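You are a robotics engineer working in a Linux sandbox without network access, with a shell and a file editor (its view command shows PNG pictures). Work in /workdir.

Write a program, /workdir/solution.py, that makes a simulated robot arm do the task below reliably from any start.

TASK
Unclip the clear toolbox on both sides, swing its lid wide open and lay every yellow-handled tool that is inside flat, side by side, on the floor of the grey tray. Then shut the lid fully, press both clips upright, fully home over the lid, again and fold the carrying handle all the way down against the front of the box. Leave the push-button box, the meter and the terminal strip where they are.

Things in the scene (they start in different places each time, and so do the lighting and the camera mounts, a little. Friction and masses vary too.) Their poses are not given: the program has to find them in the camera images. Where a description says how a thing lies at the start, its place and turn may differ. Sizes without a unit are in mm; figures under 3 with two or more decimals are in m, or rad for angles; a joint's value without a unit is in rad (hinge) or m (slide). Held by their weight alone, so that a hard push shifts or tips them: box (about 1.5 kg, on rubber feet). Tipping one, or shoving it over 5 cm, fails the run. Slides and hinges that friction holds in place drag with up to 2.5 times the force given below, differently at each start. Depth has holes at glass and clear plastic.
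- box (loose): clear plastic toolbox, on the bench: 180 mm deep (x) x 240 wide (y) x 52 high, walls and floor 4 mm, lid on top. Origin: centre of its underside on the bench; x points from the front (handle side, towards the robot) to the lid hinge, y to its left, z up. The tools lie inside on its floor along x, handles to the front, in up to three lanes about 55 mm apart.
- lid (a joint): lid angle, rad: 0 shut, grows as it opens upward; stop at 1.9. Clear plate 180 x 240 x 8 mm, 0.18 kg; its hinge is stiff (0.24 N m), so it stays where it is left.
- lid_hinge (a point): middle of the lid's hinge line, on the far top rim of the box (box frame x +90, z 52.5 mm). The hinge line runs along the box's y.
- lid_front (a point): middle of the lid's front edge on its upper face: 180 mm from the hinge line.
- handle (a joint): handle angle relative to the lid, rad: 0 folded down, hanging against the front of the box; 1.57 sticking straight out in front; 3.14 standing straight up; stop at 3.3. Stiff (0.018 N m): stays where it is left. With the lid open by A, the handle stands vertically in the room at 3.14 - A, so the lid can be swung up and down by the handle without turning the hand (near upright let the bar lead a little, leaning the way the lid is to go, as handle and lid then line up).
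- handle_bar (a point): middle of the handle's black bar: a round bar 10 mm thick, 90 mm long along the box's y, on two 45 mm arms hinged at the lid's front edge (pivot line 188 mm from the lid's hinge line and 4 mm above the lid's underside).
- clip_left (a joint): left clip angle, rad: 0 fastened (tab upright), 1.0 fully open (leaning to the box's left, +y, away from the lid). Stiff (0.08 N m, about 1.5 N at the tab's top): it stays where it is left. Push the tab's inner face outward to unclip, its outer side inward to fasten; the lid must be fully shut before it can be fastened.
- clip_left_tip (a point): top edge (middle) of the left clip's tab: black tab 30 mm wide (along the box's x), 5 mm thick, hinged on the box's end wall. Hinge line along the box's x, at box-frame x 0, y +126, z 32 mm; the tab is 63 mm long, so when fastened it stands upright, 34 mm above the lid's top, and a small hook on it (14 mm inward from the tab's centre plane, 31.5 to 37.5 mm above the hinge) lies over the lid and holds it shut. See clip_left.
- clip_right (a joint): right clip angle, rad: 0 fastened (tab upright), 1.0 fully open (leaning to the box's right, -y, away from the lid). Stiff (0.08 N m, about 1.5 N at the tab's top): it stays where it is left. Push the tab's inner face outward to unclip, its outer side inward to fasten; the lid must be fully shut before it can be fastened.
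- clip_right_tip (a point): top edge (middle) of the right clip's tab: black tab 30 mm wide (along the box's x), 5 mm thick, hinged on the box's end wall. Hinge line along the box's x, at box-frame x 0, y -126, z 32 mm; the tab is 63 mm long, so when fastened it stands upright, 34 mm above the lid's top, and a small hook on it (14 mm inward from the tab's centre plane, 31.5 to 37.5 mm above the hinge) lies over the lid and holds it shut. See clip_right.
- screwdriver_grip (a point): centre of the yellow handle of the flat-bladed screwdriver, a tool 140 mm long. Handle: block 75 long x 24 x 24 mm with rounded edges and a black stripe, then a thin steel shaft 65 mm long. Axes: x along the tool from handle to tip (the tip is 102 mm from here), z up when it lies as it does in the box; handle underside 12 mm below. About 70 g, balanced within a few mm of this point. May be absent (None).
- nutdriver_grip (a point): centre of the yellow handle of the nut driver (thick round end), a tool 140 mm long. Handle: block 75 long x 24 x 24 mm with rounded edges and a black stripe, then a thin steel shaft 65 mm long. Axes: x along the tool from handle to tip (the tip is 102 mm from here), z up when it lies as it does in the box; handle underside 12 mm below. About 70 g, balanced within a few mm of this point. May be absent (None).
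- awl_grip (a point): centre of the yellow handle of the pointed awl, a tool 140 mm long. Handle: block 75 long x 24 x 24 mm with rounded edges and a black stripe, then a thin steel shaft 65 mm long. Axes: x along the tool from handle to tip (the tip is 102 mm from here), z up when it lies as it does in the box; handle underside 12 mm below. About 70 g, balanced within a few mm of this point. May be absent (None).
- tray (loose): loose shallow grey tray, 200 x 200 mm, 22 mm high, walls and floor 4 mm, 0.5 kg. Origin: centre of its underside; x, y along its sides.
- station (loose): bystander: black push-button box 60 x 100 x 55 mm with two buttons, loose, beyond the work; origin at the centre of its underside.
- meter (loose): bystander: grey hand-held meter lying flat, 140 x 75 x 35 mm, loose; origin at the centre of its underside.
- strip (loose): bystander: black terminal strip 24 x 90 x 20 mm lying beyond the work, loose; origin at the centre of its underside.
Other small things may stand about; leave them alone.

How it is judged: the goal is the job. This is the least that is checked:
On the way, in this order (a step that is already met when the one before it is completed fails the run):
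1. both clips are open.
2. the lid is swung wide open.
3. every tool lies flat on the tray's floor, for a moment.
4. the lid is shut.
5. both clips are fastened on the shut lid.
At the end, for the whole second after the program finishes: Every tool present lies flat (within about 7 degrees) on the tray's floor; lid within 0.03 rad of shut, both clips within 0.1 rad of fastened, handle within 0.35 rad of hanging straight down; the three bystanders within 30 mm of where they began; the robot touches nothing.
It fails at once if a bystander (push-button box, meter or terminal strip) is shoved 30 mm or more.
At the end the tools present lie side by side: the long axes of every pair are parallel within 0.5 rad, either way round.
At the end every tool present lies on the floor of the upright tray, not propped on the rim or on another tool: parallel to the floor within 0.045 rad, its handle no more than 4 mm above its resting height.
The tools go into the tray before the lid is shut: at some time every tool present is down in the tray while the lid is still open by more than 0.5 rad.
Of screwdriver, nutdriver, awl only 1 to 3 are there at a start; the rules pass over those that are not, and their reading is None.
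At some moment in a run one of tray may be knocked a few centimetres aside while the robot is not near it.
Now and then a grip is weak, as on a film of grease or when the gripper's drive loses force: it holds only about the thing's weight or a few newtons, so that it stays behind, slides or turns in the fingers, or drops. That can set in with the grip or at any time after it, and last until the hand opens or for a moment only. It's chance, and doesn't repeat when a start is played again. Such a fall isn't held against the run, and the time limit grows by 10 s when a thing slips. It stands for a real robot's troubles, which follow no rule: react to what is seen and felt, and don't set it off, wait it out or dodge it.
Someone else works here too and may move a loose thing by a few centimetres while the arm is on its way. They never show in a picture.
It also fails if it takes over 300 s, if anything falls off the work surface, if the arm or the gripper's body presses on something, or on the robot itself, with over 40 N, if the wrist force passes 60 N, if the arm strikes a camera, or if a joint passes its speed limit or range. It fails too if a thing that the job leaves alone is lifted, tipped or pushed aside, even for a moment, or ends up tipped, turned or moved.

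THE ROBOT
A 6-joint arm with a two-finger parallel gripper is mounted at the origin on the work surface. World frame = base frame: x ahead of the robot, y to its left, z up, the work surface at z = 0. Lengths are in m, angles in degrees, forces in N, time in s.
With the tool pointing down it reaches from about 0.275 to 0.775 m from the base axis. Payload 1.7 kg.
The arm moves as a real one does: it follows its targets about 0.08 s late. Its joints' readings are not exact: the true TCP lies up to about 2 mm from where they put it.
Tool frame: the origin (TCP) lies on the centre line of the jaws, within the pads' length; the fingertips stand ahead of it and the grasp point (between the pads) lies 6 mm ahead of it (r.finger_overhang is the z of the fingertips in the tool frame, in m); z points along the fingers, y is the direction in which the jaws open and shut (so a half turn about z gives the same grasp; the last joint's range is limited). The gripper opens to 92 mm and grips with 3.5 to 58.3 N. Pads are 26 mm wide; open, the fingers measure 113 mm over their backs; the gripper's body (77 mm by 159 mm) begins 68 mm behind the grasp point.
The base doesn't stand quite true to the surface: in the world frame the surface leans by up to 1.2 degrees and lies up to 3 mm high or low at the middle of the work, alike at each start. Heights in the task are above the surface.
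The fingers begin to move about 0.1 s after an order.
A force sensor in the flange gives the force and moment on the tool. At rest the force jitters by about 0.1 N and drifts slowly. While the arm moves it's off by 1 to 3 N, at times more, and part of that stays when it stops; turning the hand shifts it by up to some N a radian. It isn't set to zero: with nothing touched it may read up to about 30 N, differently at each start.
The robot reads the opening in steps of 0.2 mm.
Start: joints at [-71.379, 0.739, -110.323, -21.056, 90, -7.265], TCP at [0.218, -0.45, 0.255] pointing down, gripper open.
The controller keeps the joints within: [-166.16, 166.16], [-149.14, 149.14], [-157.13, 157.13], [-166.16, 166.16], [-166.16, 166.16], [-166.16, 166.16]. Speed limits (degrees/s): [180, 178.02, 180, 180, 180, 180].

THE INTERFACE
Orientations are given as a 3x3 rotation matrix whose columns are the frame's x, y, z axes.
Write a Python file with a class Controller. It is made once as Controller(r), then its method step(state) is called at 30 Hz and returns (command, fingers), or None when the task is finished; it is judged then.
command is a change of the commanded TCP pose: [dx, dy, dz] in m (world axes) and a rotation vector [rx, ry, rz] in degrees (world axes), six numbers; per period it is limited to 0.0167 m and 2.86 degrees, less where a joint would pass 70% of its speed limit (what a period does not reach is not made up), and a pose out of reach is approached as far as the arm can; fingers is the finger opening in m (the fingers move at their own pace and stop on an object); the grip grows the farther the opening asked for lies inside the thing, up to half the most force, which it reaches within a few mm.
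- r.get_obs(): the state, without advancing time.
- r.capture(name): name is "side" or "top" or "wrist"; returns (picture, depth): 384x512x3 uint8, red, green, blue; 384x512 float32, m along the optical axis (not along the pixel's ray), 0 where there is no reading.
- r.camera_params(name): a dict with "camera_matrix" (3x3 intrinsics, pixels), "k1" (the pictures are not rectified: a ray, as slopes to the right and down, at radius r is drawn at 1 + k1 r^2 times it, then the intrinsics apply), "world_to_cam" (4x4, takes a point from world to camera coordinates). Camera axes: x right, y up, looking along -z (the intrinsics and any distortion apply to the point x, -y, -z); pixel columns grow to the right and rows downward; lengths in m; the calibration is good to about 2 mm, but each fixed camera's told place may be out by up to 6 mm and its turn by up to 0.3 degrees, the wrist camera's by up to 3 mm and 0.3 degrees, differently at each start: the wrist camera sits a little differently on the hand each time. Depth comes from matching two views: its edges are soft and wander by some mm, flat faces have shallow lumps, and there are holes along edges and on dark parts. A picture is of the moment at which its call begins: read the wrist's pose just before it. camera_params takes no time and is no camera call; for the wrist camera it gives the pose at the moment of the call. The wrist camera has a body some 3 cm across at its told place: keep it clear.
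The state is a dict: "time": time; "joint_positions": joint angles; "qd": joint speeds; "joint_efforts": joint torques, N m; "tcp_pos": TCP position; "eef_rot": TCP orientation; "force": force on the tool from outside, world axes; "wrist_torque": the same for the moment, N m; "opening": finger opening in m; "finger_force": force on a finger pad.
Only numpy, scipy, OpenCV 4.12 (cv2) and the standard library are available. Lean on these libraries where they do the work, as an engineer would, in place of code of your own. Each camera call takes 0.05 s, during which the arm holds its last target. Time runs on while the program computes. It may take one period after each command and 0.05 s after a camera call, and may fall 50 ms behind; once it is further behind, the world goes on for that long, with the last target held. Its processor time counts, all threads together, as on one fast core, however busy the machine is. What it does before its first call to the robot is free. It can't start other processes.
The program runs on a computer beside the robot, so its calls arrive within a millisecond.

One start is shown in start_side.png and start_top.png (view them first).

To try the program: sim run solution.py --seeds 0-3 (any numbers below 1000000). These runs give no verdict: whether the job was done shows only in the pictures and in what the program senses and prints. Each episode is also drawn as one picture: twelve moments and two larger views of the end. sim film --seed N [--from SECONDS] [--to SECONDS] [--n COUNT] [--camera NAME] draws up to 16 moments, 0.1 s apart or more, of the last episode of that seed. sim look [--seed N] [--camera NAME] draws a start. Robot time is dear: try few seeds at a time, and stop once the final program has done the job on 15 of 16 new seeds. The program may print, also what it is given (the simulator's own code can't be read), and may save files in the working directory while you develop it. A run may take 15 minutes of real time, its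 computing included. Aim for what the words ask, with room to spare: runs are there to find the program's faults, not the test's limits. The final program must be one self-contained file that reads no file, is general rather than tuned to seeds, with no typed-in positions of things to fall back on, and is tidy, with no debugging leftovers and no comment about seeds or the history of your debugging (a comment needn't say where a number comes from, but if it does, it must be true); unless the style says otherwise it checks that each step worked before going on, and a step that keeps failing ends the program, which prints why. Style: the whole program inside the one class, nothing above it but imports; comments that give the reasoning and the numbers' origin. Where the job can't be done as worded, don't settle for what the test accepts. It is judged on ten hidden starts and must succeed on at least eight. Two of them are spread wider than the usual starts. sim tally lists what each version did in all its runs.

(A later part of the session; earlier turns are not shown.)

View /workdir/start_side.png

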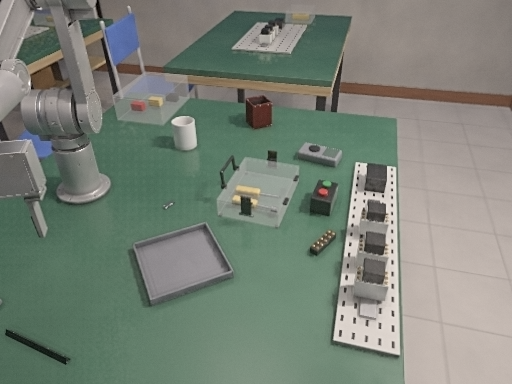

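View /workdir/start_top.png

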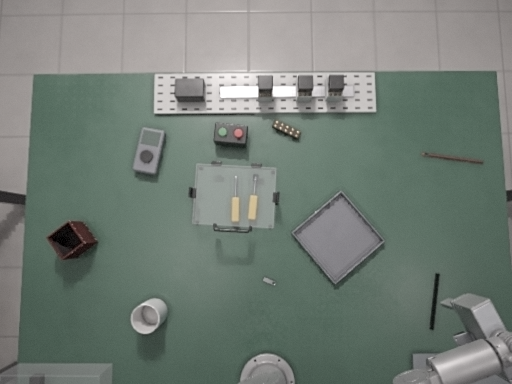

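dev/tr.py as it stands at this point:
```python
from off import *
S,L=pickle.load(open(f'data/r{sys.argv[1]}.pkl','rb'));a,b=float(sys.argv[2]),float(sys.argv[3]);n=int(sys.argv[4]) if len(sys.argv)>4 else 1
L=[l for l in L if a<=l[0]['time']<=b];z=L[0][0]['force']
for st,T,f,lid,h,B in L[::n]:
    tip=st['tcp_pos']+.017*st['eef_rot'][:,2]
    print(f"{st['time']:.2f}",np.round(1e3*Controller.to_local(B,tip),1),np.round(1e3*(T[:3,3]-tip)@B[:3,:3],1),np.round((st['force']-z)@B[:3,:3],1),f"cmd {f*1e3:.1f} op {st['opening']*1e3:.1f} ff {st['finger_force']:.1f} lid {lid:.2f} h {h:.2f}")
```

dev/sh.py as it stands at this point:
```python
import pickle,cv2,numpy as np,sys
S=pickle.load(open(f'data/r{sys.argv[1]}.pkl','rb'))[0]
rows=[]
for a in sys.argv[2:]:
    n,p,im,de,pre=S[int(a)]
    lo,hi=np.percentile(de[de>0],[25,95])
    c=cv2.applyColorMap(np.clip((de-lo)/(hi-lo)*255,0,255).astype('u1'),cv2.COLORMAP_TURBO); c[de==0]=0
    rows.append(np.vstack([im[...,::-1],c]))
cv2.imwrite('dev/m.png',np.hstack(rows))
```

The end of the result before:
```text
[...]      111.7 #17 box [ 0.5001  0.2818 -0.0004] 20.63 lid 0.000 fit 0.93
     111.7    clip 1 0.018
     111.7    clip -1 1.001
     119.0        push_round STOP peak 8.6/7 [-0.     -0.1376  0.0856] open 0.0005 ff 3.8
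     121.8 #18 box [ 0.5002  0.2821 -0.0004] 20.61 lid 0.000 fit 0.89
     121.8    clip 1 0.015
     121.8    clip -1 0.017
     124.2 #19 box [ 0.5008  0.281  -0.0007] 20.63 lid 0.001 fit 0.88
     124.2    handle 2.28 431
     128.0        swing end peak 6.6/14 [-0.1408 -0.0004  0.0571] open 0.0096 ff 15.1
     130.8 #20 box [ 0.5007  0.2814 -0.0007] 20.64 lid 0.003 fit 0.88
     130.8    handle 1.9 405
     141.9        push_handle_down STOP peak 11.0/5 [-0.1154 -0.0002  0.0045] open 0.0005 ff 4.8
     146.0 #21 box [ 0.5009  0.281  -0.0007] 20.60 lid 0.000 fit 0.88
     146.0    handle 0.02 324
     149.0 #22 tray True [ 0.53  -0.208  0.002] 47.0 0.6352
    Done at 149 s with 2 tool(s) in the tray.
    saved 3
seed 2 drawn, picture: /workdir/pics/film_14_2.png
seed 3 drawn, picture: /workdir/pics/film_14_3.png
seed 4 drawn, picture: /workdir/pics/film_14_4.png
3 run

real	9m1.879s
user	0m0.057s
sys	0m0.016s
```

View /workdir/pics/film_14_2.png

```bash
cd /workdir; grep '    tool \[' dev/out.txt | head -24; python3 dev/tr.py 3 86.6 92 4; python3 dev/tr.py 4 92 97.2 5;  python3 dev/tr.py 4 169 181 6; python3 dev/sh.py 4 15 16 17 27
```

View /workdir/dev/m.png

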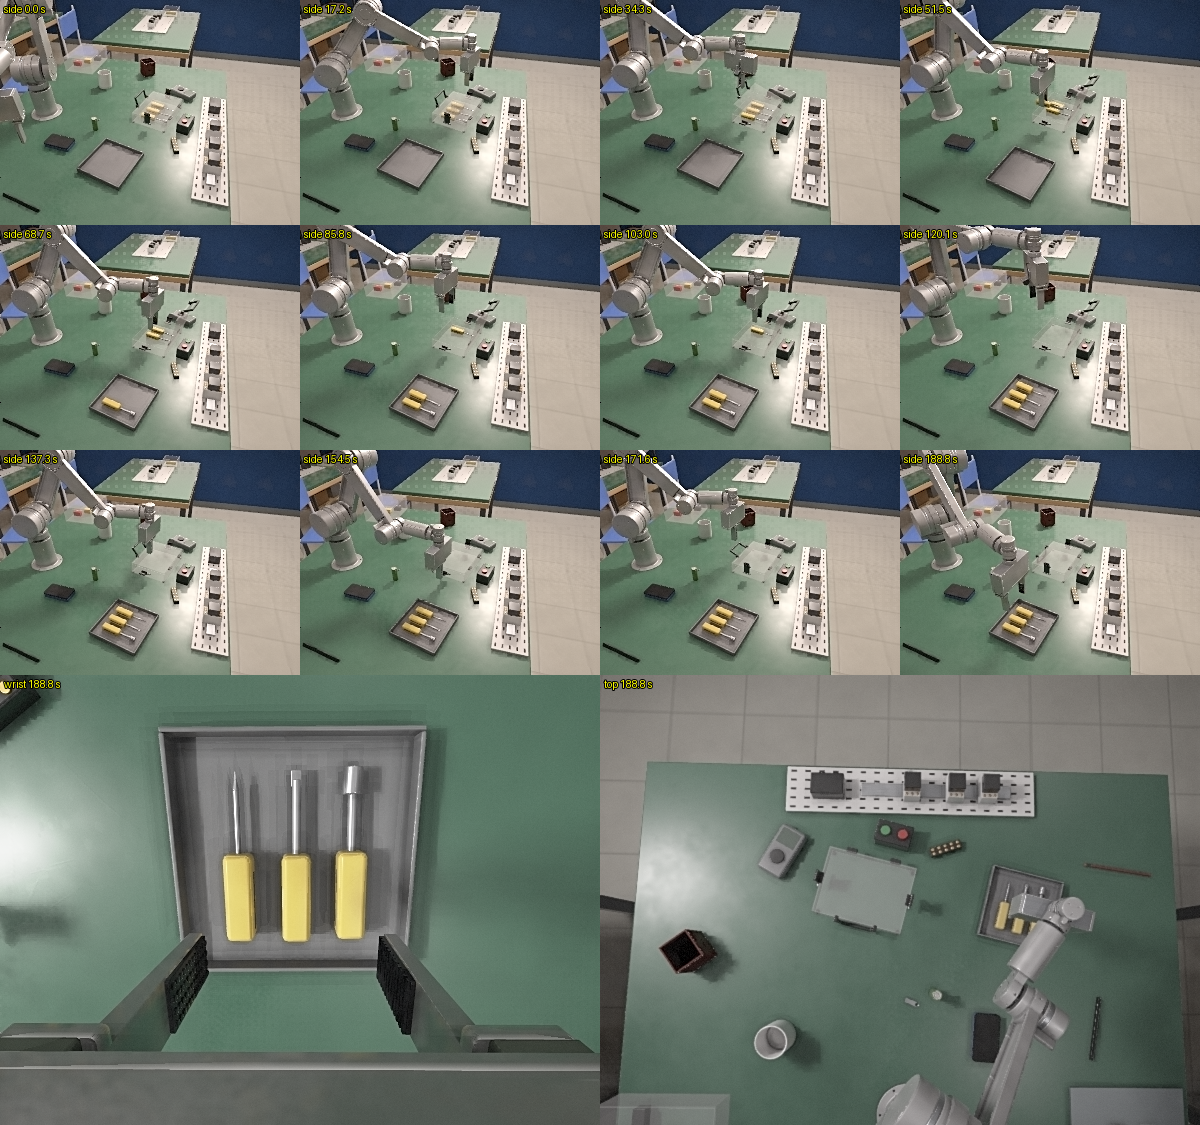

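```text
      45.1    tool [0.5562 0.1289] -13.8 top 0.0286 slope -0.002 [ 0.9503  0.     16.    ] False
      45.1    tool [0.5431 0.0748] -11.2 top 0.0286 slope 0.006 [ 0.9468  0.     16.    ] False
      45.1    tool [0.5693 0.1814] -14.3 top 0.0283 slope 0.003 [ 0.9395  0.     16.    ] False
      61.9    tool [ 0.5062 -0.3443] -13.3 top 0.0281 slope -0.003 [ 0.9137  5.     16.    ] True
      65.9    tool [0.5692 0.1813] -15.0 top 0.0283 slope 0.001 [ 0.9534  0.     16.    ] False
      65.9    tool [0.5563 0.1289] -14.3 top 0.0286 slope 0.004 [ 0.9421  0.     16.    ] False
      74.9    tool [ 0.5076 -0.345 ] -11.0 top 0.0281 slope -0.008 [ 0.912  3.    16.   ] True
      82.2    tool [ 0.5144 -0.2997] -13.9 top 0.0282 slope 0.000 [ 0.9149  5.     16.    ] True
      82.2    tool [ 0.5061 -0.3442] -13.2 top 0.0282 slope -0.004 [ 0.9091  3.     16.    ] True
      86.3    tool [0.5694 0.1812] -14.7 top 0.0283 slope 0.005 [ 0.9448  0.     16.    ] False
      96.5    tool [ 0.5146 -0.2998] -13.8 top 0.0281 slope 0.000 [ 0.9139  5.     16.    ] True
      96.5    tool [ 0.5058 -0.3442] -13.1 top 0.0281 slope -0.002 [ 0.9091  5.     16.    ] True
     100.6    tool [0.5684 0.1795] -14.8 top 0.0283 slope 0.008 [ 0.9428  0.     16.    ] False
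     109.5    tool [ 0.5057 -0.3437] -12.7 top 0.0281 slope -0.006 [ 0.9186  4.     16.    ] True
     109.5    tool [ 0.5159 -0.2997] -12.5 top 0.0281 slope -0.011 [ 0.9126  3.     16.    ] True
     117.1    tool [ 0.5145 -0.2998] -13.9 top 0.0281 slope -0.000 [ 0.9151  4.     16.    ] True
     117.1    tool [ 0.5059 -0.3443] -13.7 top 0.0282 slope -0.002 [ 0.9142  4.     16.    ] True
     117.1    tool [ 0.5262 -0.2544] -13.4 top 0.0279 slope -0.003 [ 0.914  4.    16.   ] True
     186.8    tool [ 0.5062 -0.3443] -12.5 top 0.0282 slope -0.004 [ 0.914  4.    16.   ] True
     186.8    tool [ 0.5265 -0.2543] -13.3 top 0.0278 slope -0.004 [ 0.9113  5.     16.    ] True
     186.8    tool [ 0.5143 -0.2997] -14.3 top 0.0281 slope 0.001 [ 0.9089  5.     16.    ] True
      44.2    tool [ 0.5585 -0.1856] -3.6 top 0.0284 slope -0.001 [ 0.9583  0.     16.    ] False
      60.9    tool [0.4609 0.2305] -3.5 top 0.0281 slope -0.003 [ 0.9233  4.     16.    ] True
     129.4    tool [0.4611 0.2303] -3.4 top 0.0281 slope -0.001 [ 0.918  4.    16.   ] True
86.60 [177.3   0.  242.3] [ 0.1 -0.  -0.2] [0. 0. 0.] cmd 9.2 op 9.6 ff 15.1 lid 1.81 h 2.40
86.73 [177.3   0.  242.3] [-0.1 -0.  -0.2] [-1.2  0.1 -0.9] cmd 9.2 op 9.6 ff 15.1 lid 1.81 h 2.40
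86.87 [176.9  -0.  242.9] [-5.7  0.   1.7] [ 0.6 -0.  -1.6] cmd 9.2 op 9.6 ff 15.2 lid 1.78 h 2.40
87.00 [170.4  -0.2 245.8] [-9.3  0.2  2.6] [ 0.6  2.  -0.4] cmd 9.2 op 9.6 ff 15.2 lid 1.73 h 2.40
87.13 [159.6  -0.4 250.1] [-8.7  0.4  1.4] [ 0.4  3.5 -2.2] cmd 9.2 op 9.6 ff 15.2 lid 1.68 h 2.40
87.27 [149.4  -0.4 253.7] [-8.9  0.4  0.5] [ 0.4  3.6 -0.8] cmd 9.2 op 9.6 ff 15.2 lid 1.63 h 2.40
87.40 [139.1  -0.4 256.5] [-9.1  0.4 -0.1] [ 1.2  3.  -1.2] cmd 9.2 op 9.6 ff 15.2 lid 1.58 h 2.40
87.53 [128.7  -0.5 258.8] [-9.3  0.5 -0.7] [ 1.5  3.3 -0.9] cmd 9.2 op 9.6 ff 15.2 lid 1.54 h 2.40
87.67 [118.2  -0.5 260.6] [-9.5  0.5 -1.4] [ 0.8  2.7 -1.2] cmd 9.2 op 9.6 ff 15.2 lid 1.49 h 2.40
87.80 [107.6  -0.5 261.9] [-9.6  0.5 -2. ] [1.  3.2 0.1] cmd 9.2 op 9.6 ff 15.2 lid 1.44 h 2.40
87.93 [ 97.   -0.6 262.7] [-9.7  0.6 -2.7] [1.3 2.9 0.5] cmd 9.2 op 9.6 ff 15.2 lid 1.39 h 2.40
88.07 [ 86.4  -0.6 263. ] [-9.8  0.6 -3.4] [1.1 2.7 0.9] cmd 9.2 op 9.6 ff 15.2 lid 1.34 h 2.40
88.20 [ 75.8  -0.6 262.6] [-9.9  0.6 -3.9] [0.7 3.1 0.9] cmd 9.2 op 9.6 ff 15.2 lid 1.29 h 2.40
88.33 [ 65.1  -0.6 261.6] [-9.8  0.6 -4.3] [0.6 3.2 1.4] cmd 9.2 op 9.6 ff 15.2 lid 1.24 h 2.40
88.47 [ 54.5  -0.6 260.1] [-9.8  0.6 -4.8] [0.6 2.8 0.9] cmd 9.2 op 9.6 ff 15.2 lid 1.20 h 2.40
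88.60 [ 44.   -0.6 258.1] [-9.7  0.6 -5.2] [0.7 2.7 1.5] cmd 9.2 op 9.6 ff 15.2 lid 1.15 h 2.40
88.73 [ 33.6  -0.6 255.6] [-9.6  0.6 -5.6] [1.  2.4 1.1] cmd 9.2 op 9.6 ff 15.2 lid 1.10 h 2.40
88.87 [ 23.4  -0.6 252.6] [-9.5  0.6 -6. ] [0.6 3.1 1. ] cmd 9.2 op 9.6 ff 15.2 lid 1.05 h 2.40
89.00 [ 13.3  -0.7 249. ] [-9.4  0.7 -6.4] [0.  2.3 1.1] cmd 9.2 op 9.6 ff 15.2 lid 1.00 h 2.40
89.13 [  3.3  -0.7 245. ] [-9.3  0.7 -6.8] [0.9 2.5 1.7] cmd 9.2 op 9.6 ff 15.2 lid 0.95 h 2.40
89.27 [ -6.4  -0.7 240.6] [-9.1  0.7 -7.2] [0.6 2.6 1.4] cmd 9.2 op 9.6 ff 15.2 lid 0.91 h 2.40
89.40 [-15.8  -0.7 235.6] [-8.9  0.7 -7.6] [0.5 2.8 1.4] cmd 9.2 op 9.6 ff 15.2 lid 0.86 h 2.40
89.53 [-25.1  -0.6 230.2] [-8.8  0.6 -8. ] [0.8 2.4 1.6] cmd 9.2 op 9.6 ff 15.1 lid 0.81 h 2.40
89.67 [-34.   -0.6 224.4] [-8.6  0.6 -8.4] [0.4 2.4 0.9] cmd 9.2 op 9.6 ff 15.1 lid 0.76 h 2.40
89.80 [-42.7  -0.6 218.1] [-8.3  0.6 -8.7] [1.1 3.  1.1] cmd 9.2 op 9.6 ff 15.1 lid 0.71 h 2.40
89.93 [-51.   -0.6 211.4] [-8.1  0.6 -9. ] [0.8 2.7 1.7] cmd 9.2 op 9.6 ff 15.2 lid 0.66 h 2.40
90.07 [-59.   -0.6 204.3] [-7.9  0.6 -9.4] [0.5 3.  0.9] cmd 9.2 op 9.6 ff 15.2 lid 0.62 h 2.40
90.20 [-67.   -0.5 196.2] [-7.3  0.5 -9.1] [0.2 1.8 1.6] cmd 9.2 op 9.6 ff 15.2 lid 0.57 h 2.40
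90.33 [-75.1  -0.5 187.1] [-6.2  0.5 -8. ] [0.  1.5 1.5] cmd 9.2 op 9.6 ff 15.1 lid 0.52 h 2.40
90.47 [-82.2  -0.4 178.4] [-5.6  0.4 -7.8] [0.5 0.5 0.8] cmd 9.2 op 9.6 ff 15.2 lid 0.47 h 2.40
90.60 [-88.8  -0.4 169.7] [-5.2  0.4 -7.8] [1.5 0.7 0.3] cmd 9.2 op 9.6 ff 15.1 lid 0.42 h 2.40
90.73 [-95.   -0.3 161. ] [-4.8  0.3 -8.2] [1.2 0.6 0.5] cmd 9.2 op 9.6 ff 15.2 lid 0.37 h 2.40
90.87 [-100.3   -0.3  153.5] [ -4.8   0.3 -10. ] [ 2.1 -0.   1. ] cmd 9.2 op 9.6 ff 15.2 lid 0.33 h 2.40
91.00 [-105.4   -0.3  144.4] [ -4.6   0.3 -10.5] [0.7 0.6 1.9] cmd 9.2 op 9.6 ff 15.1 lid 0.28 h 2.40
91.13 [-110.6   -0.2  133.4] [-3.7  0.2 -9.3] [0.9 0.7 1.2] cmd 9.2 op 9.6 ff 15.2 lid 0.23 h 2.40
91.27 [-114.8   -0.2  123.4] [-3.4  0.2 -9.3] [2.3 0.4 0.3] cmd 9.2 op 9.6 ff 15.2 lid 0.18 h 2.40
91.40 [-118.5   -0.2  113.5] [-3.1  0.2 -9.6] [2.9 0.5 0.4] cmd 9.2 op 9.6 ff 15.2 lid 0.13 h 2.40
91.53 [-121.8   -0.2  103.4] [-2.8  0.2 -9.8] [1.7 1.4 1. ] cmd 9.2 op 9.6 ff 15.1 lid 0.08 h 2.40
91.67 [-124.5   -0.1   93.2] [ -2.4   0.1 -10. ] [1.8 1.7 1.2] cmd 9.2 op 9.6 ff 15.1 lid 0.03 h 2.40
91.80 [-127.5   -0.    82.7] [0. 0. 0.] [-17.    0.1  19.6] cmd 9.2 op 9.6 ff 15.2 lid 0.02 h 2.30
91.93 [-131.4   -0.1   78.2] [3.9 0.1 4.5] [-1.3  1.9  0.1] cmd 30.0 op 9.6 ff 15.2 lid 0.02 h 2.30
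92.01 [-27.4  53.7 122.8] [-1.1 -0.4 -2.8] [0. 0. 0.] cmd 12.0 op 12.0 ff 0.0 lid 1.95 h 2.42
92.17 [-27.7  53.5 122.5] [-0.7 -0.2 -2.5] [ 0.5 -0.1  0.2] cmd 46.0 op 12.0 ff 0.0 lid 1.95 h 2.42
92.34 [-27.8  53.5 122.2] [-0.6 -0.2 -2.2] [1.  0.  0.8] cmd 46.0 op 41.3 ff 0.0 lid 1.95 h 2.42
92.51 [-28.1  53.4 121.2] [-0.4 -0.1 -1.2] [ 0.5 -0.2  0.8] cmd 46.0 op 45.8 ff 0.0 lid 1.95 h 2.42
92.67 [-28.1  53.3 120.9] [-0.3 -0.  -0.9] [0.9 0.5 0.7] cmd 46.0 op 46.0 ff 0.0 lid 1.95 h 2.42
92.84 [-28.2  53.3 120.8] [-0.3 -0.  -0.8] [0.8 0.2 1.2] cmd 46.0 op 46.0 ff 0.0 lid 1.95 h 2.42
93.01 [-28.2  53.3 120.8] [-0.3 -0.  -0.8] [0.7 0.1 1.1] cmd 46.0 op 46.0 ff 0.0 lid 1.95 h 2.42
93.17 [-28.2  53.3 120.8] [-0.3 -0.  -0.8] [0.5 0.2 1.3] cmd 92.0 op 46.0 ff 0.0 lid 1.95 h 2.42
93.34 [-28.5  53.2 120.4] [-0.1 -4.1 -0.4] [1.2 0.3 1.3] cmd 92.0 op 55.1 ff 0.0 lid 1.95 h 2.42
93.51 [-30.4  42.7 116.1] [  0.9 -21.4   3.9] [0.1 1.1 0.3] cmd 92.0 op 88.8 ff 0.0 lid 1.95 h 2.42
93.67 [-31.6   6.  116.8] [  0.3 -32.5   3.2] [1.3 0.7 1.2] cmd 92.0 op 91.8 ff 0.0 lid 1.95 h 2.42
93.84 [-33.5 -43.7 117.2] [  0.6 -32.6   2.7] [ 0.2 -0.4  1.1] cmd 92.0 op 92.0 ff 0.0 lid 1.95 h 2.42
94.01 [-35.2 -93.6 117.5] [  0.5 -32.7   2.5] [1.7 0.6 0.2] cmd 92.0 op 92.0 ff 0.0 lid 1.95 h 2.42
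94.17 [ -36.9 -143.3  117.6] [  0.5 -32.8   2.4] [-0.  -0.   0.8] cmd 92.0 op 92.0 ff 0.0 lid 1.95 h 2.42
94.34 [ -38.6 -193.   117.8] [  0.5 -33.    2.2] [1.4 0.9 1.1] cmd 92.0 op 92.0 ff 0.0 lid 1.95 h 2.42
94.51 [ -40.3 -242.7  117.9] [  0.5 -33.2   2.1] [0.9 0.9 1. ] cmd 92.0 op 92.0 ff 0.0 lid 1.95 h 2.42
94.67 [ -42.3 -292.3  117.8] [  0.8 -33.5   2.2] [1.  0.9 0.8] cmd 92.0 op 92.0 ff 0.0 lid 1.95 h 2.42
94.84 [ -44.  -342.   119.9] [  0.7 -33.4   0.1] [-0.2  0.3  0.6] cmd 92.0 op 92.0 ff 0.0 lid 1.95 h 2.42
95.01 [ -45.2 -390.   120.3] [  0.6 -23.8  -0.3] [0.7 0.2 1.5] cmd 92.0 op 92.0 ff 0.0 lid 1.95 h 2.42
95.17 [ -46.1 -420.2  120.1] [ 1.1 -5.1 -0.1] [ 0.4 -0.3  0.7] cmd 92.0 op 92.0 ff 0.0 lid 1.95 h 2.42
95.34 [ -45.6 -425.3  120.2] [ 0.6 -0.2 -0.2] [0.4 0.5 0.7] cmd 92.0 op 92.0 ff 0.0 lid 1.95 h 2.42
95.51 [ -45.3 -425.5  120.5] [ 1.1 -0.1 -0.5] [0.6 0.8 0.8] cmd 92.0 op 92.0 ff 0.0 lid 1.95 h 2.42
95.67 [ -42.3 -426.7  120.6] [12.8  1.2 -0.6] [-0.5  0.1  0.7] cmd 92.0 op 92.0 ff 0.0 lid 1.95 h 2.42
95.84 [ -19.8 -427.7  121.2] [24.5  2.1 -1.2] [-0.2 -0.4  1.1] cmd 92.0 op 92.0 ff 0.0 lid 1.95 h 2.42
96.01 [  14.2 -428.2  120.9] [10.2  2.7 -0.9] [1.2 0.2 1. ] cmd 92.0 op 92.0 ff 0.0 lid 1.95 h 2.42
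96.17 [  26.  -427.7  119.7] [0.3 2.2 0.3] [ 1.  -0.   0.8] cmd 92.0 op 92.0 ff 0.0 lid 1.95 h 2.42
96.34 [  26.2 -426.7  119.5] [0.2 1.1 0.5] [ 0.7 -0.2  1.3] cmd 92.0 op 92.0 ff 0.0 lid 1.95 h 2.42
96.51 [  26.3 -426.1  119.5] [0.  0.6 0.5] [ 0.4 -0.5  1.2] cmd 92.0 op 92.0 ff 0.0 lid 1.95 h 2.42
169.00 [-130.   -20.1  200.2] [-0.   0.1 -0.2] [0. 0. 0.] cmd 92.0 op 92.0 ff 0.0 lid 0.00 h 1.90
169.25 [-129.9  -20.1  200.2] [-0.1  0.2 -0.2] [ 0.1 -0.1 -0. ] cmd 0.0 op 92.0 ff 0.0 lid 0.00 h 1.96
169.45 [-129.9  -20.2  200.2] [-0.4  0.8 -2.7] [ 0.  -0.2 -0.5] cmd 0.0 op 67.2 ff 0.0 lid 0.00 h 1.96
169.65 [-129.1  -19.8  197.6] [ -2.5   3.  -10.6] [-0.   0.5  0.7] cmd 0.0 op 14.6 ff 0.0 lid 0.00 h 1.96
169.85 [-130.2  -18.3  184.5] [ -3.    4.7 -10.4] [1.3 0.7 0.8] cmd 0.0 op 0.5 ff 0.0 lid 0.00 h 1.96
170.05 [-131.7  -15.1  171.4] [ -3.1   4.7 -10.3] [ 0.9 -0.2  0.8] cmd 0.0 op 0.5 ff 0.0 lid 0.00 h 1.96
170.25 [-133.2  -11.8  158.4] [ -3.1   4.5 -10.3] [2.5 0.2 0.5] cmd 0.0 op 0.5 ff 0.0 lid 0.00 h 1.96
170.45 [-134.8   -8.3  145.4] [ -3.2   4.3 -10.3] [1.7 0.2 0.6] cmd 0.0 op 0.5 ff 0.0 lid 0.00 h 1.96
170.65 [-136.3   -5.1  132.5] [-3.   3.9 -8.8] [ 2.2 -0.2  0.6] cmd 0.0 op 0.5 ff 0.0 lid 0.00 h 1.96
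170.85 [-137.7   -3.1  123.4] [-2.1  2.8 -3.4] [ 3.3 -0.7  0.3] cmd 0.0 op 0.5 ff 0.0 lid 0.00 h 1.96
171.05 [-138.2   -1.9  122.1] [-1.6  1.6 -2.1] [ 3.5 -0.1  0.1] cmd 0.0 op 0.5 ff 0.0 lid 0.00 h 1.96
171.25 [-139.2   -0.9  121.1] [-0.6  0.6 -1.1] [ 3.2 -0.1  0.4] cmd 0.0 op 0.5 ff 0.0 lid 0.00 h 1.96
171.45 [-139.6   -0.6  120.7] [-0.2  0.3 -0.7] [ 3.4 -0.6  0.5] cmd 0.0 op 0.5 ff 0.0 lid 0.00 h 1.96
171.65 [-139.7   -0.5  120.5] [-0.1  0.2 -1.2] [ 3.  -0.3  0.3] cmd 0.0 op 0.5 ff 0.0 lid 0.00 h 1.96
171.85 [-139.1   -0.2  117.1] [-0.7 -0.  -6.9] [ 2.8 -0.2  0.7] cmd 0.0 op 0.5 ff 0.0 lid 0.00 h 1.96
172.05 [-139.9   -0.5  105.5] [ 0.2  0.4 -5.1] [ 2.5 -0.7  0.5] cmd 0.0 op 0.5 ff 0.0 lid 0.00 h 1.96
172.25 [-139.6   -0.3   96.2] [-0.1  0.3 -5. ] [ 3.2 -0.1  0.4] cmd 0.0 op 0.5 ff 0.0 lid 0.00 h 1.96
172.45 [-140.1   -0.5   89.9] [0.5 0.5 0.7] [ 3.  -0.3  0.4] cmd 0.0 op 0.5 ff 0.0 lid 0.00 h 1.96
172.65 [-140.    -0.4   90. ] [0.3 0.4 0.6] [ 2.9 -0.1  0.3] cmd 0.0 op 0.5 ff 0.0 lid 0.00 h 1.96
172.85 [-139.5   -0.2   90.4] [-0.1  0.2 -2.3] [ 2.6 -0.6 -0. ] cmd 0.0 op 0.5 ff 0.0 lid 0.00 h 1.96
173.05 [-138.8    0.1   88.4] [-0.8 -0.1 -4. ] [ 2.7 -0.4 -0.1] cmd 0.0 op 0.5 ff 0.0 lid 0.00 h 1.96
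173.25 [-139.5   -0.1   83.3] [-0.2  0.1 -2.7] [ 3.  -0.1  0.7] cmd 0.0 op 0.5 ff 0.0 lid 0.00 h 1.96
173.45 [-139.5   -0.1   79.6] [-0.8  0.1 -2.8] [ 3.  -0.1 -0.1] cmd 0.0 op 0.5 ff 0.0 lid 0.00 h 1.96
173.65 [-140.7   -0.3   75.4] [-0.9  0.3 -3. ] [ 2.3 -0.6  1.8] cmd 0.0 op 0.5 ff 0.4 lid 0.00 h 1.96
173.85 [-142.    -0.3   70.8] [-0.6  0.3 -2.9] [ 2.6 -0.1  0.9] cmd 0.0 op 0.5 ff 0.4 lid 0.00 h 1.96
174.05 [-142.6   -0.2   66.3] [-0.3  0.2 -2.9] [ 3.1 -0.5  1. ] cmd 0.0 op 0.5 ff 0.3 lid 0.00 h 1.96
174.25 [-142.9   -0.2   61.7] [-0.1  0.2 -2.9] [ 2.3 -0.2  1.5] cmd 0.0 op 0.5 ff 0.3 lid 0.00 h 1.96
174.45 [-142.7   -0.1   57.2] [ 0.3  0.1 -2.9] [2.5 0.5 1.6] cmd 0.0 op 0.5 ff 0.3 lid 0.00 h 1.96
174.65 [-142.4    0.    52.5] [ 1.  -0.  -2.7] [ 3.4 -0.5  0.8] cmd 0.0 op 0.5 ff 0.3 lid 0.00 h 1.96
174.85 [-142.5    0.    47.4] [ 2.4 -0.  -1.9] [ 3.6 -0.3  0.7] cmd 0.0 op 0.5 ff 0.4 lid 0.00 h 1.96
175.05 [-140.5    0.7   43.5] [ 2.3 -0.7 -2.2] [ 2.8 -0.4  1.2] cmd 0.0 op 0.5 ff 0.3 lid 0.00 h 1.96
175.25 [-137.6    0.2   39.8] [ 1.6 -0.2 -2.5] [2.7 0.1 0.7] cmd 0.0 op 0.5 ff 0.3 lid 0.00 h 1.96
175.45 [-134.8   -0.1   36. ] [ 1.5  0.1 -2.4] [ 1.8 -0.1  1.3] cmd 0.0 op 0.5 ff 0.3 lid 0.00 h 1.96
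175.65 [-131.9   -0.2   32.5] [ 1.6  0.2 -2.3] [2.3 0.1 1.1] cmd 0.0 op 0.5 ff 0.3 lid 0.00 h 1.96
175.85 [-128.7   -0.2   29.2] [ 1.7  0.2 -2.1] [ 1.9 -0.3  1.1] cmd 0.0 op 0.5 ff 0.3 lid 0.00 h 1.96
176.05 [-125.4   -0.2   26.3] [ 0.2  0.2 -0.7] [2.6 0.2 0.9] cmd 0.0 op 0.5 ff 0.3 lid 0.00 h 1.96
176.25 [-125.    -0.2   25.9] [-0.2  0.2  1.4] [2.5 0.5 1.1] cmd 0.0 op 0.5 ff 0.4 lid 0.00 h 1.96
176.45 [-125.4   -0.4   29.2] [0.2 0.4 2.5] [ 2.7 -0.4 -0.2] cmd 0.0 op 0.5 ff 0.0 lid 0.00 h 1.96
176.65 [-124.5   -0.1   32.7] [-1.4  0.1 -1. ] [ 2.7 -0.2  0.2] cmd 0.0 op 0.5 ff 0.0 lid 0.00 h 1.96
176.85 [-129.2   -1.7   31.8] [-9.8  1.7  0.3] [ 3.5 -0.6  0.5] cmd 0.0 op 0.5 ff 0.0 lid 0.00 h 1.96
177.05 [-145.4   -1.5   32.6] [-4.7  1.5 -0. ] [ 3.1 -0.3  0.2] cmd 0.0 op 0.5 ff 0.0 lid 0.00 h 1.96
177.25 [-150.4   -0.6   33.2] [ 0.2  0.6 -0.6] [ 3.5 -0.2  0.1] cmd 0.0 op 0.5 ff 0.0 lid 0.00 h 1.96
177.45 [-149.6   -0.2   33.6] [-0.7  0.2 -5.3] [ 2.9 -0.6  0.2] cmd 0.0 op 0.5 ff 0.0 lid 0.00 h 1.96
177.65 [-150.3   -0.5   26.5] [ 0.1  0.5 -3.9] [ 2.9 -0.2  0.2] cmd 0.0 op 0.5 ff 0.0 lid 0.00 h 1.96
177.85 [-150.2   -0.3   20.4] [-0.   0.3 -3.5] [ 3.1 -0.1  0.6] cmd 0.0 op 0.5 ff 0.0 lid 0.00 h 1.96
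178.05 [-150.5   -0.4   15.5] [0.2 0.4 0. ] [ 3.1 -0.2 -0. ] cmd 0.0 op 0.5 ff 0.0 lid 0.00 h 1.96
178.25 [-150.5   -0.2   15.4] [0.2 0.2 0.1] [ 2.8 -0.4  0.6] cmd 0.0 op 0.5 ff 0.0 lid 0.00 h 1.96
178.45 [-150.2   -0.1   15.6] [ 2.2  0.1 -0.1] [ 2.3 -0.8  0.4] cmd 0.0 op 0.5 ff 0.0 lid 0.00 h 1.96
178.65 [-145.7    2.    17.8] [ 2.  -2.  -2.3] [ 2.5 -0.1  0.1] cmd 0.0 op 0.5 ff 0.0 lid 0.00 h 1.96
178.85 [-142.4    1.1   15.7] [ 2.  -1.1 -2.3] [2.1 0.4 0.5] cmd 0.0 op 0.5 ff 0.3 lid 0.00 h 1.96
179.05 [-139.5   -0.1   12.3] [ 2.4  0.1 -1.1] [ 2.  -0.3  0.2] cmd 0.0 op 0.5 ff 0.3 lid 0.00 h 1.96
179.25 [-136.1   -0.2   10.2] [ 2.4  0.2 -0.9] [ 1.2  0.2 -1.1] cmd 0.0 op 0.5 ff 0.6 lid 0.00 h 1.96
179.45 [-132.2   -0.2    8.7] [ 2.1  0.2 -1.1] [ 1.2 -0.3 -0.7] cmd 0.0 op 0.5 ff 0.5 lid 0.00 h 1.96
179.65 [-128.1   -0.1    7.7] [ 1.7  0.1 -1.3] [ 1.2 -0.4  0. ] cmd 0.0 op 0.5 ff 0.5 lid 0.00 h 1.96
179.85 [-124.     0.1    7. ] [ 1.3 -0.1 -1.6] [ 1.6 -0.2 -0.2] cmd 0.0 op 0.5 ff 0.4 lid 0.00 h 1.96
180.05 [-120.3    0.     6.1] [ 1.4 -0.  -1.3] [ 2.1 -0.3  0.5] cmd 0.0 op 0.5 ff 0.4 lid 0.00 h 1.96
180.25 [-117.    -0.1    5.2] [ 1.9  0.1 -0.6] [-4.   0.   4.1] cmd 0.0 op 0.5 ff 3.4 lid 0.00 h 1.96
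180.45 [-116.9   -0.2    4.3] [-2.8  0.1  1.4] [-5.2  0.6  5.2] cmd 0.0 op 0.5 ff 3.9 lid 0.00 h 1.96
180.65 [-122.3   -2.5    5.2] [-4.4  2.4  2.6] [ 3.6 -0.4 -0.1] cmd 0.0 op 0.5 ff 0.0 lid 0.00 h 1.96
180.85 [-126.2   -1.5    8.2] [-0.6  1.4 -0.3] [ 3.1 -0.2 -0.2] cmd 0.0 op 0.5 ff 0.0 lid 0.00 h 1.96
```

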